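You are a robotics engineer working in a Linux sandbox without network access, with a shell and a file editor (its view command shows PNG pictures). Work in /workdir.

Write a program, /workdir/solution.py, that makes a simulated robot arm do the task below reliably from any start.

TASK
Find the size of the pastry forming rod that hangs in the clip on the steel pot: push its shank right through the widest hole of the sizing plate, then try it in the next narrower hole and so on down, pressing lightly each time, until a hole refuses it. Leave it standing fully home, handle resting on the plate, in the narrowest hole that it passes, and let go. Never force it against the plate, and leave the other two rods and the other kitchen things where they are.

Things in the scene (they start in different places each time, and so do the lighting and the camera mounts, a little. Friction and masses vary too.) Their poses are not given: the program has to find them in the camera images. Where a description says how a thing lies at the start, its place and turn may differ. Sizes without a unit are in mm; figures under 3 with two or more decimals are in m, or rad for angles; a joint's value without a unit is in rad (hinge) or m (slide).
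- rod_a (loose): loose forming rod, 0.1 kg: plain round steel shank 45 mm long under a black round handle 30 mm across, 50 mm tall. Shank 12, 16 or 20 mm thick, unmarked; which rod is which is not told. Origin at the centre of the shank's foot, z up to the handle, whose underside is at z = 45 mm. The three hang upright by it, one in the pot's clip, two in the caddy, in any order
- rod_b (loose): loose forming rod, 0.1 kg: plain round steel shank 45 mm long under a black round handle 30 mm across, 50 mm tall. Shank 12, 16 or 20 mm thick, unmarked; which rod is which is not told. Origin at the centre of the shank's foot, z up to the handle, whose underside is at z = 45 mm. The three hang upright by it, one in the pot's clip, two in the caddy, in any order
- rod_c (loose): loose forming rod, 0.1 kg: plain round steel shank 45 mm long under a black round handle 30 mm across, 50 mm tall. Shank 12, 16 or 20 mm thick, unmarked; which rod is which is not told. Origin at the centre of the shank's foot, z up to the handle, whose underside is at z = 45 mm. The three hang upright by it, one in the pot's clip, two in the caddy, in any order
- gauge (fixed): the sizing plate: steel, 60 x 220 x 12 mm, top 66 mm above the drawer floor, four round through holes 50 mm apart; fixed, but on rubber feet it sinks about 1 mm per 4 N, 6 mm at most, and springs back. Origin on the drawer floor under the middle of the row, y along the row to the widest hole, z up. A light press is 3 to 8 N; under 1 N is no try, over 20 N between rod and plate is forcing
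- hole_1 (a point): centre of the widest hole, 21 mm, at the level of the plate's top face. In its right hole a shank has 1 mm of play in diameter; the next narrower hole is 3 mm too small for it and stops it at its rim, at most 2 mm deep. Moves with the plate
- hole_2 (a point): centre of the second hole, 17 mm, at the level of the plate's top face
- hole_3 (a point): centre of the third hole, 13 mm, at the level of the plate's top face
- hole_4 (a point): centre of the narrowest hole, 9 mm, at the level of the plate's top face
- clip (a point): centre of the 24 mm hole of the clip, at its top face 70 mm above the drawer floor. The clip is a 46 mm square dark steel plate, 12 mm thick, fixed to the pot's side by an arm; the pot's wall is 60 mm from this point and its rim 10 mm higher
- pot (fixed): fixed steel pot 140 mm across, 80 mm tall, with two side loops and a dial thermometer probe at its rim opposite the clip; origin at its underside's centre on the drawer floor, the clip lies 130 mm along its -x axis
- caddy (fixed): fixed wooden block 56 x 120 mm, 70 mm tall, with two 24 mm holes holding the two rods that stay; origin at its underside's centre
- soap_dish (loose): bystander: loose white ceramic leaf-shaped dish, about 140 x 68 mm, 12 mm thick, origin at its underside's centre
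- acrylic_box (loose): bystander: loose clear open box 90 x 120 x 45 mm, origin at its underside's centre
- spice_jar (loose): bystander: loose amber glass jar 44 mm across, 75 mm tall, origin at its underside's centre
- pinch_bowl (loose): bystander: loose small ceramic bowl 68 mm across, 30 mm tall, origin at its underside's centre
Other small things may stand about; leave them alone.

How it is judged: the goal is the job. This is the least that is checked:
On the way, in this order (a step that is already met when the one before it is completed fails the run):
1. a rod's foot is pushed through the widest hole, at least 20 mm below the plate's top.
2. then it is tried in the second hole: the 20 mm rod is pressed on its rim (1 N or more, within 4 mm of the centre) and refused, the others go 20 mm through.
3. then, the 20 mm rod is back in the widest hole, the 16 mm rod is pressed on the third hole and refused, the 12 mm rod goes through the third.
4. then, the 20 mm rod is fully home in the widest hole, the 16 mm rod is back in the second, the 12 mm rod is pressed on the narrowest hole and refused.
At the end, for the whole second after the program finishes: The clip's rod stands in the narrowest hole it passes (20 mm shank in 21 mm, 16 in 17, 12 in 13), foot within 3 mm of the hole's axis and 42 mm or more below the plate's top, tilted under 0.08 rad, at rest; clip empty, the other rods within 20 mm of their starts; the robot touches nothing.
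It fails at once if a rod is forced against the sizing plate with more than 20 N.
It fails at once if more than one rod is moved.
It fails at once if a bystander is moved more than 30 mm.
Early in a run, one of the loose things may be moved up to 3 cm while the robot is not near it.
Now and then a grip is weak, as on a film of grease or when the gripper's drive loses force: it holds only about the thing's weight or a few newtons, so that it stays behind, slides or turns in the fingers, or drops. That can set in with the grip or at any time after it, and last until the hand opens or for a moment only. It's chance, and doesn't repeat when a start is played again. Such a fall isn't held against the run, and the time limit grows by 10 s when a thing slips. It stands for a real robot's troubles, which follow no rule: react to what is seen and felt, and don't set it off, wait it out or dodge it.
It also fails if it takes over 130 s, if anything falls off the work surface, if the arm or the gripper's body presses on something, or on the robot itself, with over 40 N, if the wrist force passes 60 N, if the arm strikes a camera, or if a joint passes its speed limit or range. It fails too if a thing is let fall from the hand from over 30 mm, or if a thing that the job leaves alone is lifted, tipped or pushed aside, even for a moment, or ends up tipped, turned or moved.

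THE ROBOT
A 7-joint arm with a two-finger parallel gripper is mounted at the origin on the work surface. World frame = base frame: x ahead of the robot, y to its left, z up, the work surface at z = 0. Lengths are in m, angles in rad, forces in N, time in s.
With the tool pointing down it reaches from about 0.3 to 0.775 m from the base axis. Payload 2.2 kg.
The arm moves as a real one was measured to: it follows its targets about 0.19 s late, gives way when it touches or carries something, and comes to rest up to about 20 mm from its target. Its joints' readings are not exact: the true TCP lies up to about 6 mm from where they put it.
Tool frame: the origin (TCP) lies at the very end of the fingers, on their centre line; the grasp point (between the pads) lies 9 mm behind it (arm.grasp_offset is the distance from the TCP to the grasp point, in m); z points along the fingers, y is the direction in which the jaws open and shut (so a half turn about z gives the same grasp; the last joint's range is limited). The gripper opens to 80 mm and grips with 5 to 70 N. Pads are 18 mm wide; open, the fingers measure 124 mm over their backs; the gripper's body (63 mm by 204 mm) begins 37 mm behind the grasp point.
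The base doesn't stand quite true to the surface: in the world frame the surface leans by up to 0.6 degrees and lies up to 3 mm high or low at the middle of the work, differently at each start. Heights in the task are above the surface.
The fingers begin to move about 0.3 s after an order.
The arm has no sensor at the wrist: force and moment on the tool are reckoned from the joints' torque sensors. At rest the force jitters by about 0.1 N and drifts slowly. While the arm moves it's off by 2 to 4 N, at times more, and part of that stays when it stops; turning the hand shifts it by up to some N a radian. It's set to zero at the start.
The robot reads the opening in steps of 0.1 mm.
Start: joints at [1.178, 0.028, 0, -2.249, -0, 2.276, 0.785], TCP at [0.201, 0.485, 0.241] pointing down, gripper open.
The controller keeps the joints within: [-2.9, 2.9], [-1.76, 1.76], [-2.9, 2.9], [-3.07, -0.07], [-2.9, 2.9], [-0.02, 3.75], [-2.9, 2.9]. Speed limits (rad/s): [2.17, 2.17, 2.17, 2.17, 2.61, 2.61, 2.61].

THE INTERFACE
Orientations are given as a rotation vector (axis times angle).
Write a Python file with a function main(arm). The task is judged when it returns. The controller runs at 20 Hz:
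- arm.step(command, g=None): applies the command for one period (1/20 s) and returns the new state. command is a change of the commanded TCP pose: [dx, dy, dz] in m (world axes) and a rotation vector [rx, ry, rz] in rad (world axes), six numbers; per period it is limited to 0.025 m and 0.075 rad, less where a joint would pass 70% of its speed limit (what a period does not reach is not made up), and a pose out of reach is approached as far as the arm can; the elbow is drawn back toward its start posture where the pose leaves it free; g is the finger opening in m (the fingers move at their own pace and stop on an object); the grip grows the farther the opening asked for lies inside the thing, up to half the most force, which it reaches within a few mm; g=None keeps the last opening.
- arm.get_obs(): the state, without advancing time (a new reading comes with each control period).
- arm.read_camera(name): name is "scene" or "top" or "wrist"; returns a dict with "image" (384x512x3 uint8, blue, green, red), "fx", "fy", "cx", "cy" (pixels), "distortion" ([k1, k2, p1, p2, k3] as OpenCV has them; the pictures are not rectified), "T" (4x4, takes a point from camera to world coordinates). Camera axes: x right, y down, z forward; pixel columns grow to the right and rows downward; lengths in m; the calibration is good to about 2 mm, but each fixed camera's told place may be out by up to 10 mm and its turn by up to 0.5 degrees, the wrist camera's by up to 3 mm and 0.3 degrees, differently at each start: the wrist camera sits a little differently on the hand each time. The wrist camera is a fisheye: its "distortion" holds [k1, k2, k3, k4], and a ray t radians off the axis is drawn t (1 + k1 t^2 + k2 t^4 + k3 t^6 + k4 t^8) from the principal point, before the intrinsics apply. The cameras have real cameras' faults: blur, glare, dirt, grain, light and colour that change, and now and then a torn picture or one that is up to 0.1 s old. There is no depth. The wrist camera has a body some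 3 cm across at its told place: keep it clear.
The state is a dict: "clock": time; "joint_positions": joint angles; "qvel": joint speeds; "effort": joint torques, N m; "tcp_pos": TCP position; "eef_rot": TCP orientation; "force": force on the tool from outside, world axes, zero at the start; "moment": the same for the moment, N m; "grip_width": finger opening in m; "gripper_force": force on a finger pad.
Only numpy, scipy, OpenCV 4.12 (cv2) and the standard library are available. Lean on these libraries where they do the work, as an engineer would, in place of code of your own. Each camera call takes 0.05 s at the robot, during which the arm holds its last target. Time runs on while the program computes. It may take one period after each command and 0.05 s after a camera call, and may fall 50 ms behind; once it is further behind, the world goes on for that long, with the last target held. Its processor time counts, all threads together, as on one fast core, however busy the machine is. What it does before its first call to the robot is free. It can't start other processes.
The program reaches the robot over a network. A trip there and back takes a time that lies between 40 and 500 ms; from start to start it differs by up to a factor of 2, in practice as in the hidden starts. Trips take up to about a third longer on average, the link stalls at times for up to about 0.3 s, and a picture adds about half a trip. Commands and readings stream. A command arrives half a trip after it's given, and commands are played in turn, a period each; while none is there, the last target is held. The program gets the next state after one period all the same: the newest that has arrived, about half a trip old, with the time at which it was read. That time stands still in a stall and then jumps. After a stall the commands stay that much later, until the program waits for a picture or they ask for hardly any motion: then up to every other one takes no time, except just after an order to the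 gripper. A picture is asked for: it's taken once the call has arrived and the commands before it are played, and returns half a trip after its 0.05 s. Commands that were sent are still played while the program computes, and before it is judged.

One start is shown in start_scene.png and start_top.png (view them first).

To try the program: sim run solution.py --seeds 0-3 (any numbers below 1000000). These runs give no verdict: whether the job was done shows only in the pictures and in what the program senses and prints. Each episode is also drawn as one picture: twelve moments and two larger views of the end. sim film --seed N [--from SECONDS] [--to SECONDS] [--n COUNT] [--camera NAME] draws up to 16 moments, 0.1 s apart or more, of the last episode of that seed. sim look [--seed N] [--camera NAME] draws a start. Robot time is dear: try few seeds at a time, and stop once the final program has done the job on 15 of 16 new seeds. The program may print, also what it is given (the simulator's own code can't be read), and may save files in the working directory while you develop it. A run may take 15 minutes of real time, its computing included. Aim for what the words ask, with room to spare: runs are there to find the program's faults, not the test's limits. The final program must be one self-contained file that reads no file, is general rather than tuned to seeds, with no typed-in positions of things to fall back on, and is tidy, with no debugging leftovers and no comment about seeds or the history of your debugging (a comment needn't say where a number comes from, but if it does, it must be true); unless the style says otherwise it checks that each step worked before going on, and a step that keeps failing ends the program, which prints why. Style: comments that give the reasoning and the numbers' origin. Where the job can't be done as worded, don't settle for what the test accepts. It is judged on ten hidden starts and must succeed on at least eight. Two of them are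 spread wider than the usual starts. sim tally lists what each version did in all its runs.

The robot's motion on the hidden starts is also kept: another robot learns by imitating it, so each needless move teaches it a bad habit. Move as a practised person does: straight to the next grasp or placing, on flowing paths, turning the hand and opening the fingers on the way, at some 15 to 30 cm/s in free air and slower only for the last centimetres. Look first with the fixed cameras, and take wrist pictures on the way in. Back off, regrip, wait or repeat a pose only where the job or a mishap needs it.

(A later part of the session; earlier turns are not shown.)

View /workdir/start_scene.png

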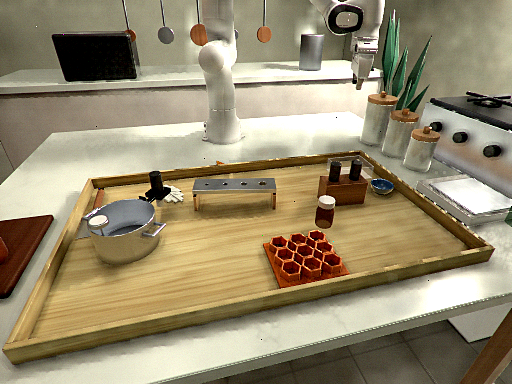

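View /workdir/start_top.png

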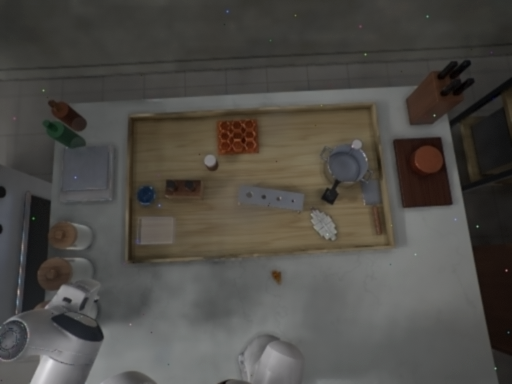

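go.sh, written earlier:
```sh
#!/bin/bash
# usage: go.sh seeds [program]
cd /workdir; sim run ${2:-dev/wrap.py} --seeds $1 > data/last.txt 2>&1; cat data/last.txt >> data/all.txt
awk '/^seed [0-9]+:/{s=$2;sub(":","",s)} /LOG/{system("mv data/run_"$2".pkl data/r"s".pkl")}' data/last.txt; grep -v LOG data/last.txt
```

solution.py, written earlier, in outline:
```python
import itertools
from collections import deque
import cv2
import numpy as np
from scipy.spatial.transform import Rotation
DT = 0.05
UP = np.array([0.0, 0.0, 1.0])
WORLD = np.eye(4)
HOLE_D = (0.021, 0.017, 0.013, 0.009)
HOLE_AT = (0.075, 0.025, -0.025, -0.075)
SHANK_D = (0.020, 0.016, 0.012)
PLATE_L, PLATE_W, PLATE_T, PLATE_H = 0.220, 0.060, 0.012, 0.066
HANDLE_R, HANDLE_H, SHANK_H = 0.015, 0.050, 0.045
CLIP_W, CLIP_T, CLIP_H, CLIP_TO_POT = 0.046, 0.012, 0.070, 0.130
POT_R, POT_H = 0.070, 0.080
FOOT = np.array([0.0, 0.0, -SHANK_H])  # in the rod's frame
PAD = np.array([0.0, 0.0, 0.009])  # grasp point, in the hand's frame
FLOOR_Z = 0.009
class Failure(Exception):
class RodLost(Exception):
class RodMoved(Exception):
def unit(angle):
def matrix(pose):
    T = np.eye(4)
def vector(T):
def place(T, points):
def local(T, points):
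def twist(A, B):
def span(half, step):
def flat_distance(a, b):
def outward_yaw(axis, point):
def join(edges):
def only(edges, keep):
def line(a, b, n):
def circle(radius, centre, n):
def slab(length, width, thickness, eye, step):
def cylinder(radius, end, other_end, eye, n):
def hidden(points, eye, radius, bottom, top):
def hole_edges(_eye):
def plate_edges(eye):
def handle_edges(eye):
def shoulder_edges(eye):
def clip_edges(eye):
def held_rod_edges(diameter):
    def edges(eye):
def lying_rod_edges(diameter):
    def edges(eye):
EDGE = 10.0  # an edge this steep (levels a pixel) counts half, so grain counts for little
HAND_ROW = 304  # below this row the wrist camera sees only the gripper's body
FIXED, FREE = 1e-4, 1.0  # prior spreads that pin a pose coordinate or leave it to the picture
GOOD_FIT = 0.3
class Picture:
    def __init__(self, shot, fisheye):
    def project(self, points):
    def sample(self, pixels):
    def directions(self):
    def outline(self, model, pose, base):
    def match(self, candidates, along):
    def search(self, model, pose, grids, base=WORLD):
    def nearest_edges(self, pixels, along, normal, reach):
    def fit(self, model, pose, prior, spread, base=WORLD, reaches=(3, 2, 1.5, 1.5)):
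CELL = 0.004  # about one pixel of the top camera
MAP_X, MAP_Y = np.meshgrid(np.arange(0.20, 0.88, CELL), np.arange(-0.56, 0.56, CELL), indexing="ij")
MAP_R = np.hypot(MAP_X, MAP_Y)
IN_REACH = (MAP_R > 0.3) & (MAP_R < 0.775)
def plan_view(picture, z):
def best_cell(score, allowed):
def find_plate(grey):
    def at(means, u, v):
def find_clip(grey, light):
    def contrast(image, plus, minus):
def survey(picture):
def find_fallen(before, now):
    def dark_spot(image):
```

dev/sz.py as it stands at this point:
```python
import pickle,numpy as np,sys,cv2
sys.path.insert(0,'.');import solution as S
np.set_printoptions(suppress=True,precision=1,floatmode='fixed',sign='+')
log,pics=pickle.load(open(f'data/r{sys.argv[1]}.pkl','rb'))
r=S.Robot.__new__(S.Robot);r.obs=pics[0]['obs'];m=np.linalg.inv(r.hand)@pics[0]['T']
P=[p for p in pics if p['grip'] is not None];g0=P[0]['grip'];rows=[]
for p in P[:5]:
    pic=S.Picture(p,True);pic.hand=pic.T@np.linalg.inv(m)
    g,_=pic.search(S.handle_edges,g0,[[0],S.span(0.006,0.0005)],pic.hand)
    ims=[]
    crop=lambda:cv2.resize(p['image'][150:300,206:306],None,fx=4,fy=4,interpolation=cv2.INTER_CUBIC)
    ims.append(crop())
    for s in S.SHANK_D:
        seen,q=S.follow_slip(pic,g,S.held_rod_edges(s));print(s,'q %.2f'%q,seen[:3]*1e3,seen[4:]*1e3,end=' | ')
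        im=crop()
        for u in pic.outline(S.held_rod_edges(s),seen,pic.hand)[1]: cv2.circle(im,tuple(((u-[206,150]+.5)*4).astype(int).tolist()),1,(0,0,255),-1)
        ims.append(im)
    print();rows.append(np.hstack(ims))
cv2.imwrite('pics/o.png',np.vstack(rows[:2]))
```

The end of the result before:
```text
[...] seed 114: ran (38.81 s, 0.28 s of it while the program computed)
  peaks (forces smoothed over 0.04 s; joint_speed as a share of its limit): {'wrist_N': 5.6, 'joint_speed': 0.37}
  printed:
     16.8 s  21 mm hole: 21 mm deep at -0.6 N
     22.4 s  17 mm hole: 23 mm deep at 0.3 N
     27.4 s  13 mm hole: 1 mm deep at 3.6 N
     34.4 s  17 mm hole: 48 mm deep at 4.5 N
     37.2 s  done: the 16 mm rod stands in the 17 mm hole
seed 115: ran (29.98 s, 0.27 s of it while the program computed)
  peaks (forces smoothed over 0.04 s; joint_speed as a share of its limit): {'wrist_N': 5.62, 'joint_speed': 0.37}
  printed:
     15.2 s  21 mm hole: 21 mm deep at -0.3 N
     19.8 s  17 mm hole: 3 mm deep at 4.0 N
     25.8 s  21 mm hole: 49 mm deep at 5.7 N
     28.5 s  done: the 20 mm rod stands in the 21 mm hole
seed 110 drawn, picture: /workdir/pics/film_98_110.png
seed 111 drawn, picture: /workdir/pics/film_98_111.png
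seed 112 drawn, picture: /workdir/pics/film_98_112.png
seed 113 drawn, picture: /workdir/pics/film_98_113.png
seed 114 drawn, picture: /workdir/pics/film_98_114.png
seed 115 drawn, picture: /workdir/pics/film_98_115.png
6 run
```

```bash
cd /workdir && sim film --seed 112 --from 19 --to 32.5 --n 16 --camera wrist
```

View /workdir/pics/part_3_112.png

```text
picture: /workdir/pics/part_3_112.png
```

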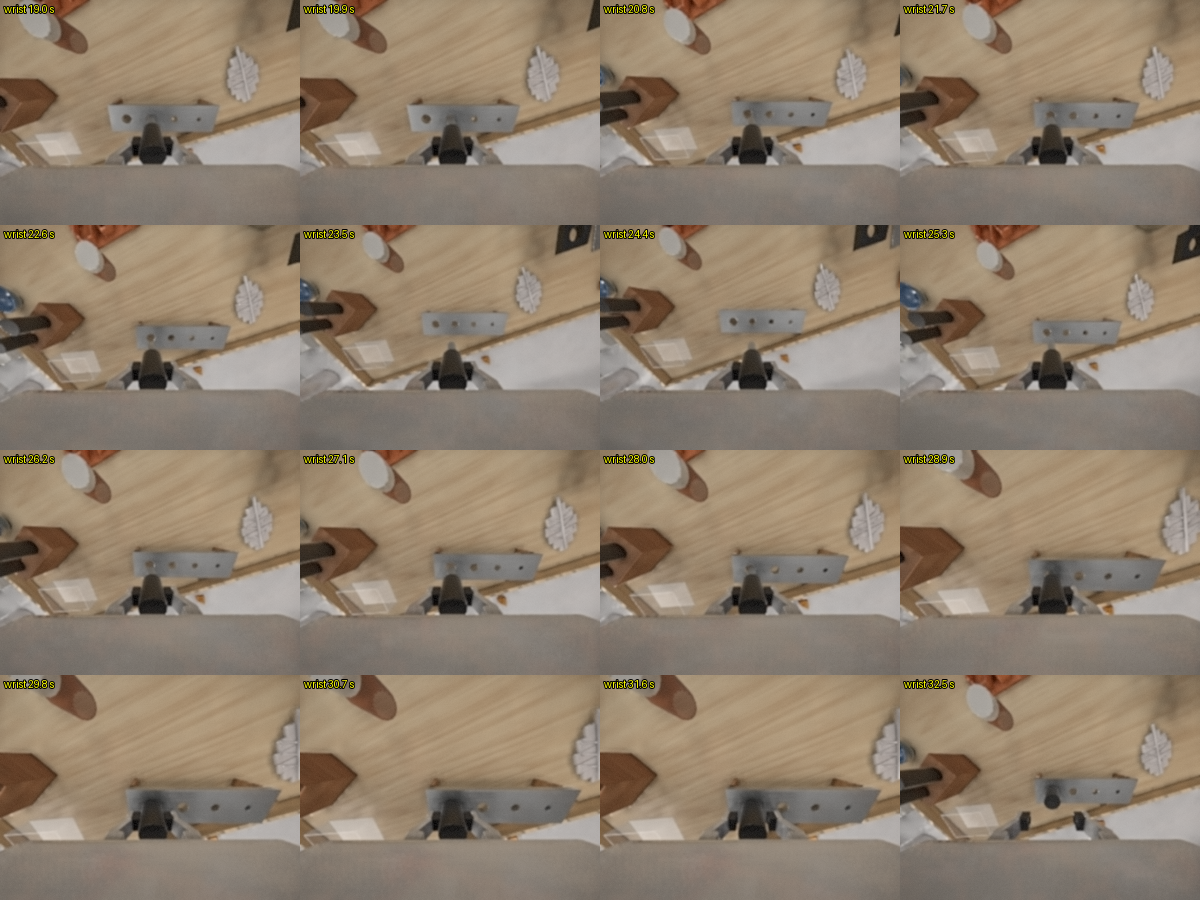

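```bash
cd /workdir && sim run solution.py --seeds 116-120 | grep -v drawn
```

```text
seed 116: ran (10.13 s, 0.2 s of it while the program computed)
  peaks (forces smoothed over 0.04 s; joint_speed as a share of its limit): {'wrist_N': 3.87, 'joint_speed': 0.58}
  printed:
    Stopped: the wrist camera does not show the rod in the clip
seed 117: ran (41.05 s, 0.29 s of it while the program computed)
  peaks (forces smoothed over 0.04 s; joint_speed as a share of its limit): {'wrist_N': 4.54, 'joint_speed': 0.37}
  printed:
     15.4 s  21 mm hole: 21 mm deep at 0.2 N
     20.6 s  17 mm hole: 22 mm deep at 1.9 N
     25.8 s  13 mm hole: 23 mm deep at 0.1 N
     30.1 s  9 mm hole: 1 mm deep at 3.7 N
     36.9 s  13 mm hole: 47 mm deep at 3.9 N
     39.6 s  done: the 12 mm rod stands in the 13 mm hole
seed 118: ran (41.18 s, 0.28 s of it while the program computed)
  peaks (forces smoothed over 0.04 s; joint_speed as a share of its limit): {'wrist_N': 5.38, 'joint_speed': 0.38}
  printed:
     16.0 s  21 mm hole: 22 mm deep at 0.1 N
     21.1 s  17 mm hole: 22 mm deep at -0.6 N
     26.4 s  13 mm hole: 20 mm deep at 0.3 N
     30.9 s  9 mm hole: 2 mm deep at 4.3 N
     37.0 s  13 mm hole: 48 mm deep at 4.8 N
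     39.7 s  done: the 12 mm rod stands in the 13 mm hole
seed 119: ran (28.82 s, 0.36 s of it while the program computed)
  peaks (forces smoothed over 0.04 s; joint_speed as a share of its limit): {'wrist_N': 6.17, 'joint_speed': 0.35}
  printed:
     14.9 s  21 mm hole: 22 mm deep at 0.4 N
     19.1 s  17 mm hole: 2 mm deep at 3.7 N
     24.8 s  21 mm hole: 49 mm deep at 4.3 N
     27.4 s  done: the 20 mm rod stands in the 21 mm hole
seed 120: ran (88.21 s, 0.23 s of it while the program computed)
  peaks (forces smoothed over 0.04 s; joint_speed as a share of its limit): {'wrist_N': 6.07, 'joint_speed': 0.37}
  printed:
     16.6 s  21 mm hole: 21 mm deep at 0.5 N
     21.7 s  17 mm hole: 2 mm deep at 4.9 N
     25.9 s  17 mm hole: 2 mm deep at 5.9 N
     30.2 s  17 mm hole: 2 mm deep at 7.2 N
     35.3 s  17 mm hole: 21 mm deep at 3.7 N
     40.6 s  13 mm hole: 1 mm deep at 4.4 N
     46.0 s  13 mm hole: 2 mm deep at 5.7 N
     50.3 s  13 mm hole: 1 mm deep at 5.4 N
     54.8 s  13 mm hole: 2 mm deep at 5.9 N
     59.2 s  13 mm hole: 2 mm deep at 6.3 N
     63.2 s  13 mm hole: 1 mm deep at 4.7 N
     67.8 s  13 mm hole: 1 mm deep at 4.4 N
     72.2 s  13 mm hole: 1 mm deep at 4.9 N
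     76.5 s  13 mm hole: 1 mm deep at 4.5 N
     83.7 s  17 mm hole: 47 mm deep at 5.2 N
     86.7 s  done: the 16 mm rod stands in the 17 mm hole
5 run
```

```bash
cd /workdir && cp pics/film_*_116.png pics/f116.png; dev/go.sh 116 dev/short.py; dev/go.sh 120 dev/short.py; sed -i 's/S.follow_slip(pic,g,S.held_rod_edges(s))/S.fit_in_hand(pic,g,S.held_rod_edges(s))/' dev/sz.py; python3 dev/sz.py 120
```

View /workdir/pics/f116.png

View /workdir/pics/o.png

```text
seed 116: ran (10.14 s, 0.25 s of it while the program computed)
  peaks (forces smoothed over 0.04 s; joint_speed as a share of its limit): {'wrist_N': 3.25, 'joint_speed': 0.58}
  printed:
    Stopped: the wrist camera does not show the rod in the clip
seed 116 drawn, picture: /workdir/pics/film_104_116.png
1 run
seed 120: stopped at 130.01 s: out of time (130.01 s, 2.17 s of it while the program computed)
  peaks (forces smoothed over 0.04 s; joint_speed as a share of its limit): {'wrist_N': 6.94, 'joint_speed': 0.37}
  printed:
            see_held_rod (array([-0.0074,  0.0003, -0.0224, -0.0008, -0.0241,  0.2281]), 0.02, np.float64(0.0036237951049556127))
     11.4 s  the rod has slipped in the fingers: +4 mm, +0.23 rad
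     16.4 s  21 mm hole: 3 mm deep at 7.2 N
            see_held_rod (array([-0.007 ,  0.0002, -0.0218, -0.0008, -0.0251,  0.2268]), 0.02, None)
     25.8 s  21 mm hole: 2 mm deep at 4.3 N
            see_held_rod (array([-0.007 ,  0.0002, -0.0216, -0.0008, -0.0276,  0.2263]), 0.02, None)
     35.6 s  21 mm hole: 3 mm deep at 5.1 N
            see_held_rod (array([-0.0068,  0.0003, -0.0214, -0.0008, -0.0239,  0.2256]), 0.02, None)
     45.1 s  21 mm hole: 2 mm deep at 4.2 N
            see_held_rod (array([-0.0069,  0.0002, -0.0215, -0.0008, -0.0277,  0.2253]), 0.02, None)
     54.7 s  21 mm hole: 2 mm deep at 5.0 N
            see_held_rod (array([-0.0067,  0.0003, -0.0214, -0.0008, -0.0259,  0.225 ]), 0.02, None)
     65.1 s  21 mm hole: 2 mm deep at 4.2 N
            see_held_rod (array([-0.007 ,  0.0003, -0.0216, -0.0008, -0.0234,  0.2243]), 0.02, None)
     74.8 s  21 mm hole: 3 mm deep at 6.4 N
            see_held_rod (array([-0.007 ,  0.0001, -0.0216, -0.0008, -0.0303,  0.2247]), 0.02, None)
     84.4 s  21 mm hole: 3 mm deep at 6.1 N
            see_held_rod (array([-0.0067,  0.0003, -0.0214, -0.0008, -0.0252,  0.2245]), 0.02, None)
     93.9 s  21 mm hole: 2 mm deep at 4.8 N
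            see_held_rod (array([-0.007 ,  0.0002, -0.0215, -0.0008, -0.0271,  0.2246]), 0.02, None)
    103.8 s  21 mm hole: 2 mm deep at 4.3 N
            see_held_rod (array([-0.0068,  0.0002, -0.0215, -0.0008, -0.0274,  0.2245]), 0.02, None)
    113.4 s  21 mm hole: 2 mm deep at 3.6 N
            see_held_rod (array([-0.0068,  0.0002, -0.0215, -0.0008, -0.0278,  0.2244]), 0.02, None)
    122.7 s  21 mm hole: 2 mm deep at 3.8 N
            see_held_rod (array([-0.0071,  0.0002, -0.0216, -0.0008, -0.0282,  0.2245]), 0.02, None)
seed 120 drawn, picture: /workdir/pics/film_105_120.png
1 run
0.02 q 0.36 [ -0.3  +1.3 -23.5] [-12.0 +10.6] | 0.016 q 0.36 [ -0.3  +1.2 -23.3] [-15.3 +10.8] | 0.012 q 0.38 [ -0.3  +1.3 -23.5] [-12.7 +10.0] | 
0.02 q 0.50 [ -0.4  +1.3 -23.5] [ -7.4 +16.3] | 0.016 q 0.46 [ -0.4  +1.0 -23.9] [-19.0  +7.4] | 0.012 q 0.36 [ -0.2  +1.7 -23.7] [+4.8 +8.9] | 
0.02 q 0.44 [ -0.3  +1.4 -23.7] [ -3.6 +12.5] | 0.016 q 0.52 [ -0.4  +0.6 -23.3] [-27.7 +16.4] | 0.012 q 0.35 [ -0.3  +1.5 -23.6] [ -1.1 +12.7] | 
0.02 q 0.30 [ -0.3  +1.3 -23.3] [-14.2  +9.7] | 0.016 q 0.30 [ -0.2  +1.3 -23.5] [-13.7  +6.6] | 0.012 q 0.34 [ -0.3  +1.2 -23.2] [-15.7 +11.2] | 
0.02 q 0.51 [ -0.3  +1.4 -23.6] [ -4.2 +13.4] | 0.016 q 0.50 [ -0.3  +0.8 -23.8] [-22.7  +7.3] | 0.012 q 0.37 [ -0.2  +1.7 -23.7] [+5.8 +8.4] |
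```

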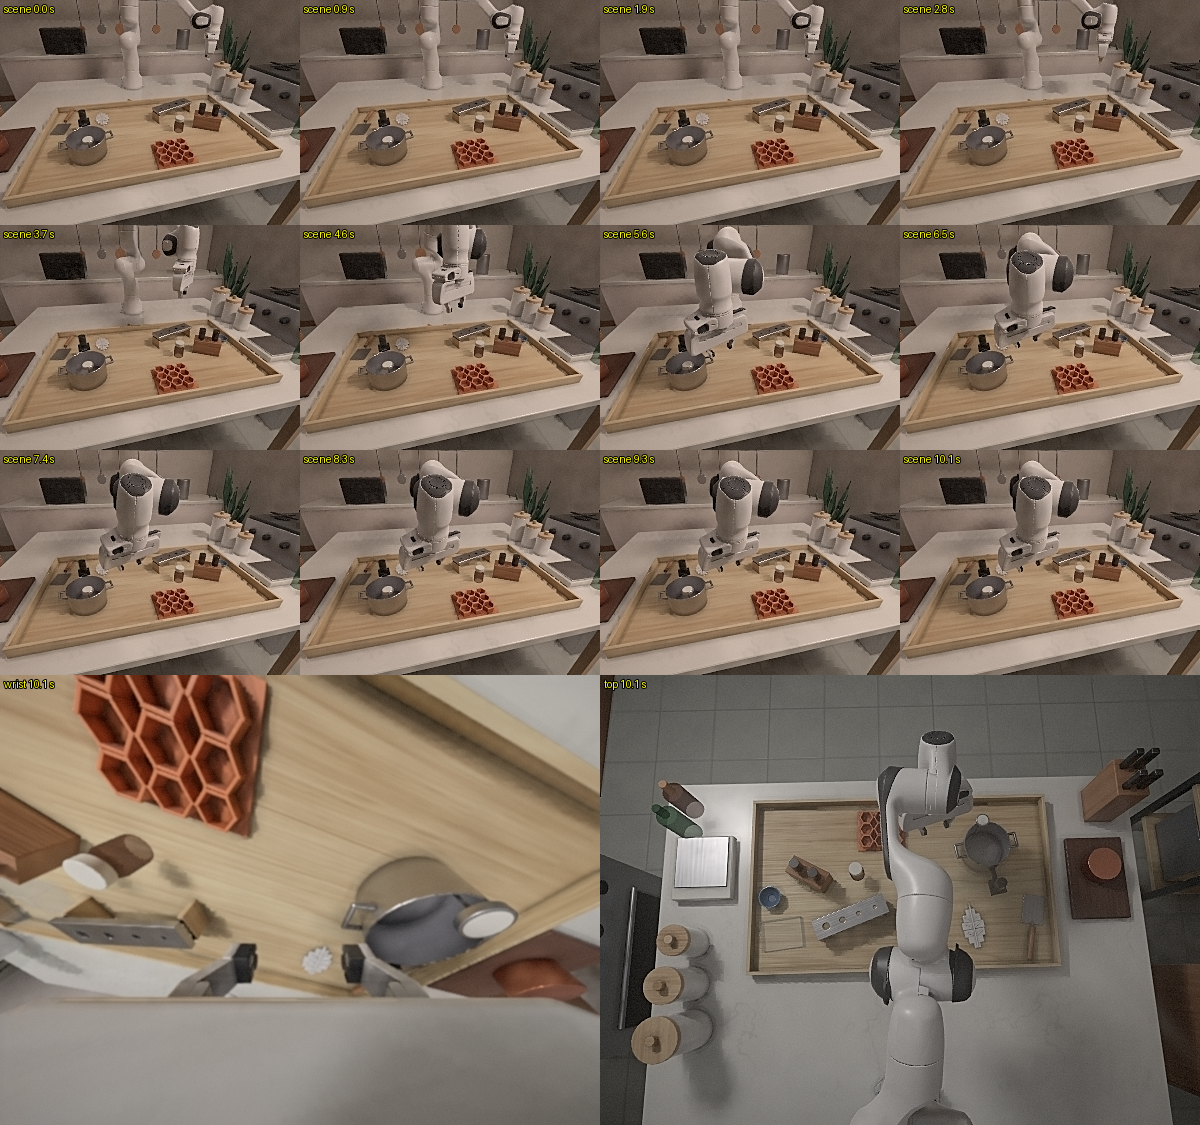

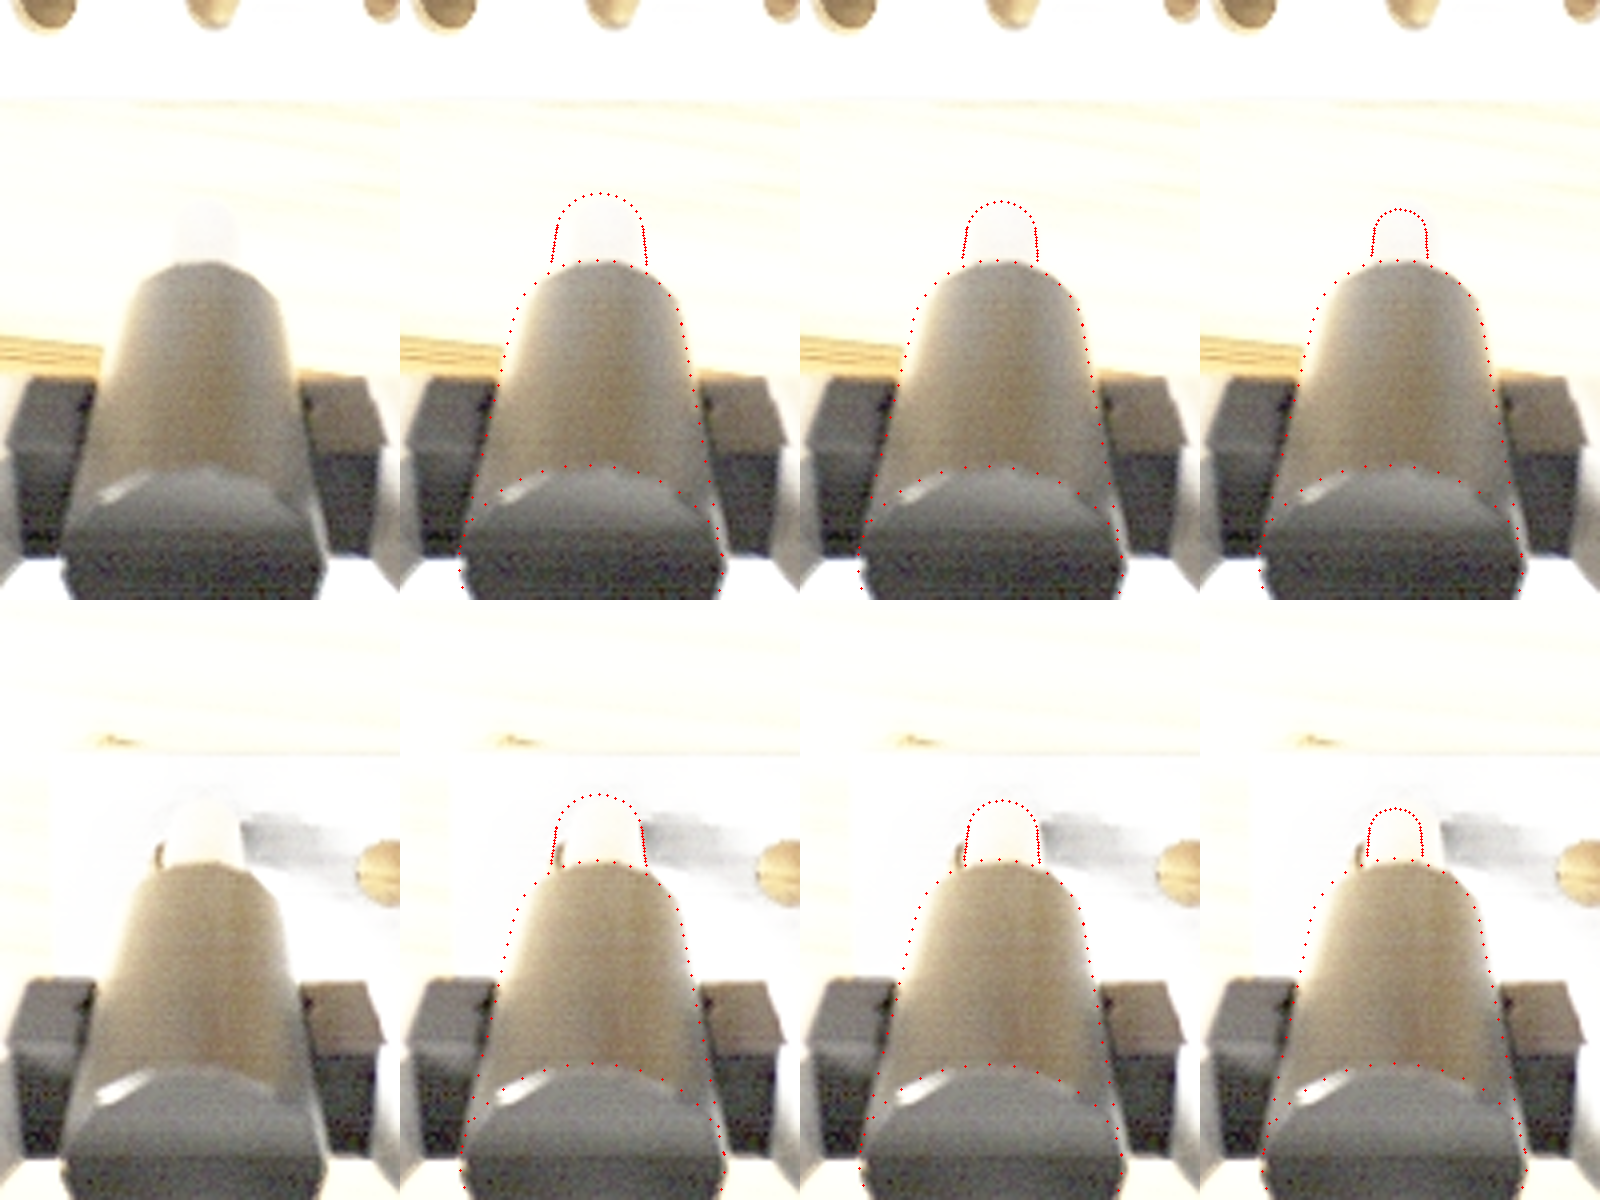

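```bash
cd /workdir && ls -la data/r120.pkl data/r116.pkl; python3 - <<'E'
import pickle,numpy as np,cv2,sys
sys.path.insert(0,'.');import solution as S
np.set_printoptions(linewidth=220,suppress=True,precision=3)
log,pics=pickle.load(open('data/r120.pkl','rb'))
P=[p for p in pics if p['grip'] is not None];im=P[0]['image']
for c in range(3):print(im[208,240:275,c])
for c in range(3):print(im[190:220,257,c])
def lut(v,a,b):v=v.astype(np.float32);return v+a*np.exp((v-255)/b)
l2,p2=pickle.load(open('data/r24.pkl','rb'));im2=[p for p in p2 if p['grip'] is not None][0]['image']
row=lambda im:np.hstack([cv2.resize(x[130:300,190:320],None,fx=3,fy=3,interpolation=cv2.INTER_CUBIC) for x in (im,(lut(im,100,15)*255/355).astype(np.uint8),(lut(im,200,20)*255/455).astype(np.uint8))])
cv2.imwrite('pics/o.png',np.vstack([row(im),row(im2)]))
log,pics=pickle.load(open('data/r116.pkl','rb'));t=[p for p in pics if p['name']=='top'][0];pic=S.Picture(t,False);pl,cl=S.survey(pic);print(pl,cl)
im=cv2.resize(t['image'],None,fx=2,fy=2)
for x in (pl,cl):cv2.circle(im,tuple((pic.project(x[:3])*2).astype(int).tolist()),6,(0,0,255),1)
cv2.imwrite('pics/o2.png',im)
E
```

View /workdir/pics/o.png

View /workdir/pics/o2.png

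```text
-rw-r--r-- 1 agent agent  3021407 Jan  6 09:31 data/r116.pkl
-rw-r--r-- 1 agent agent 25039452 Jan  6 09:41 data/r120.pkl
[253 253 253 253 253 253 253 253 252 249 246 245 246 246 246 247 247 247 247 247 246 246 245 245 244 247 250 251 251 251 251 250 249 249 249]
[255 255 255 255 255 255 255 255 255 254 252 251 251 251 250 251 251 250 250 250 250 250 249 250 251 253 255 255 255 255 255 255 255 255 255]
[255 255 255 255 255 255 255 255 255 255 254 253 253 253 253 253 252 252 252 252 252 252 252 252 253 254 255 255 255 255 255 255 255 255 255]
[252 252 252 251 251 250 247 240 242 247 249 249 250 249 249 248 248 248 247 247 246 244 244 242 232 190 150 142 145 139]
[255 255 255 255 255 255 255 254 254 255 253 252 252 252 251 251 252 252 250 251 250 249 250 249 244 203 160 156 159 152]
[255 255 255 255 255 255 255 254 255 255 254 253 253 253 253 252 253 253 252 253 252 252 252 253 249 212 170 162 166 160]
[0.485 0.162 0.075 1.929 0.    0.   ] [ 0.82  -0.184  0.079 -2.666  0.     0.   ]
```

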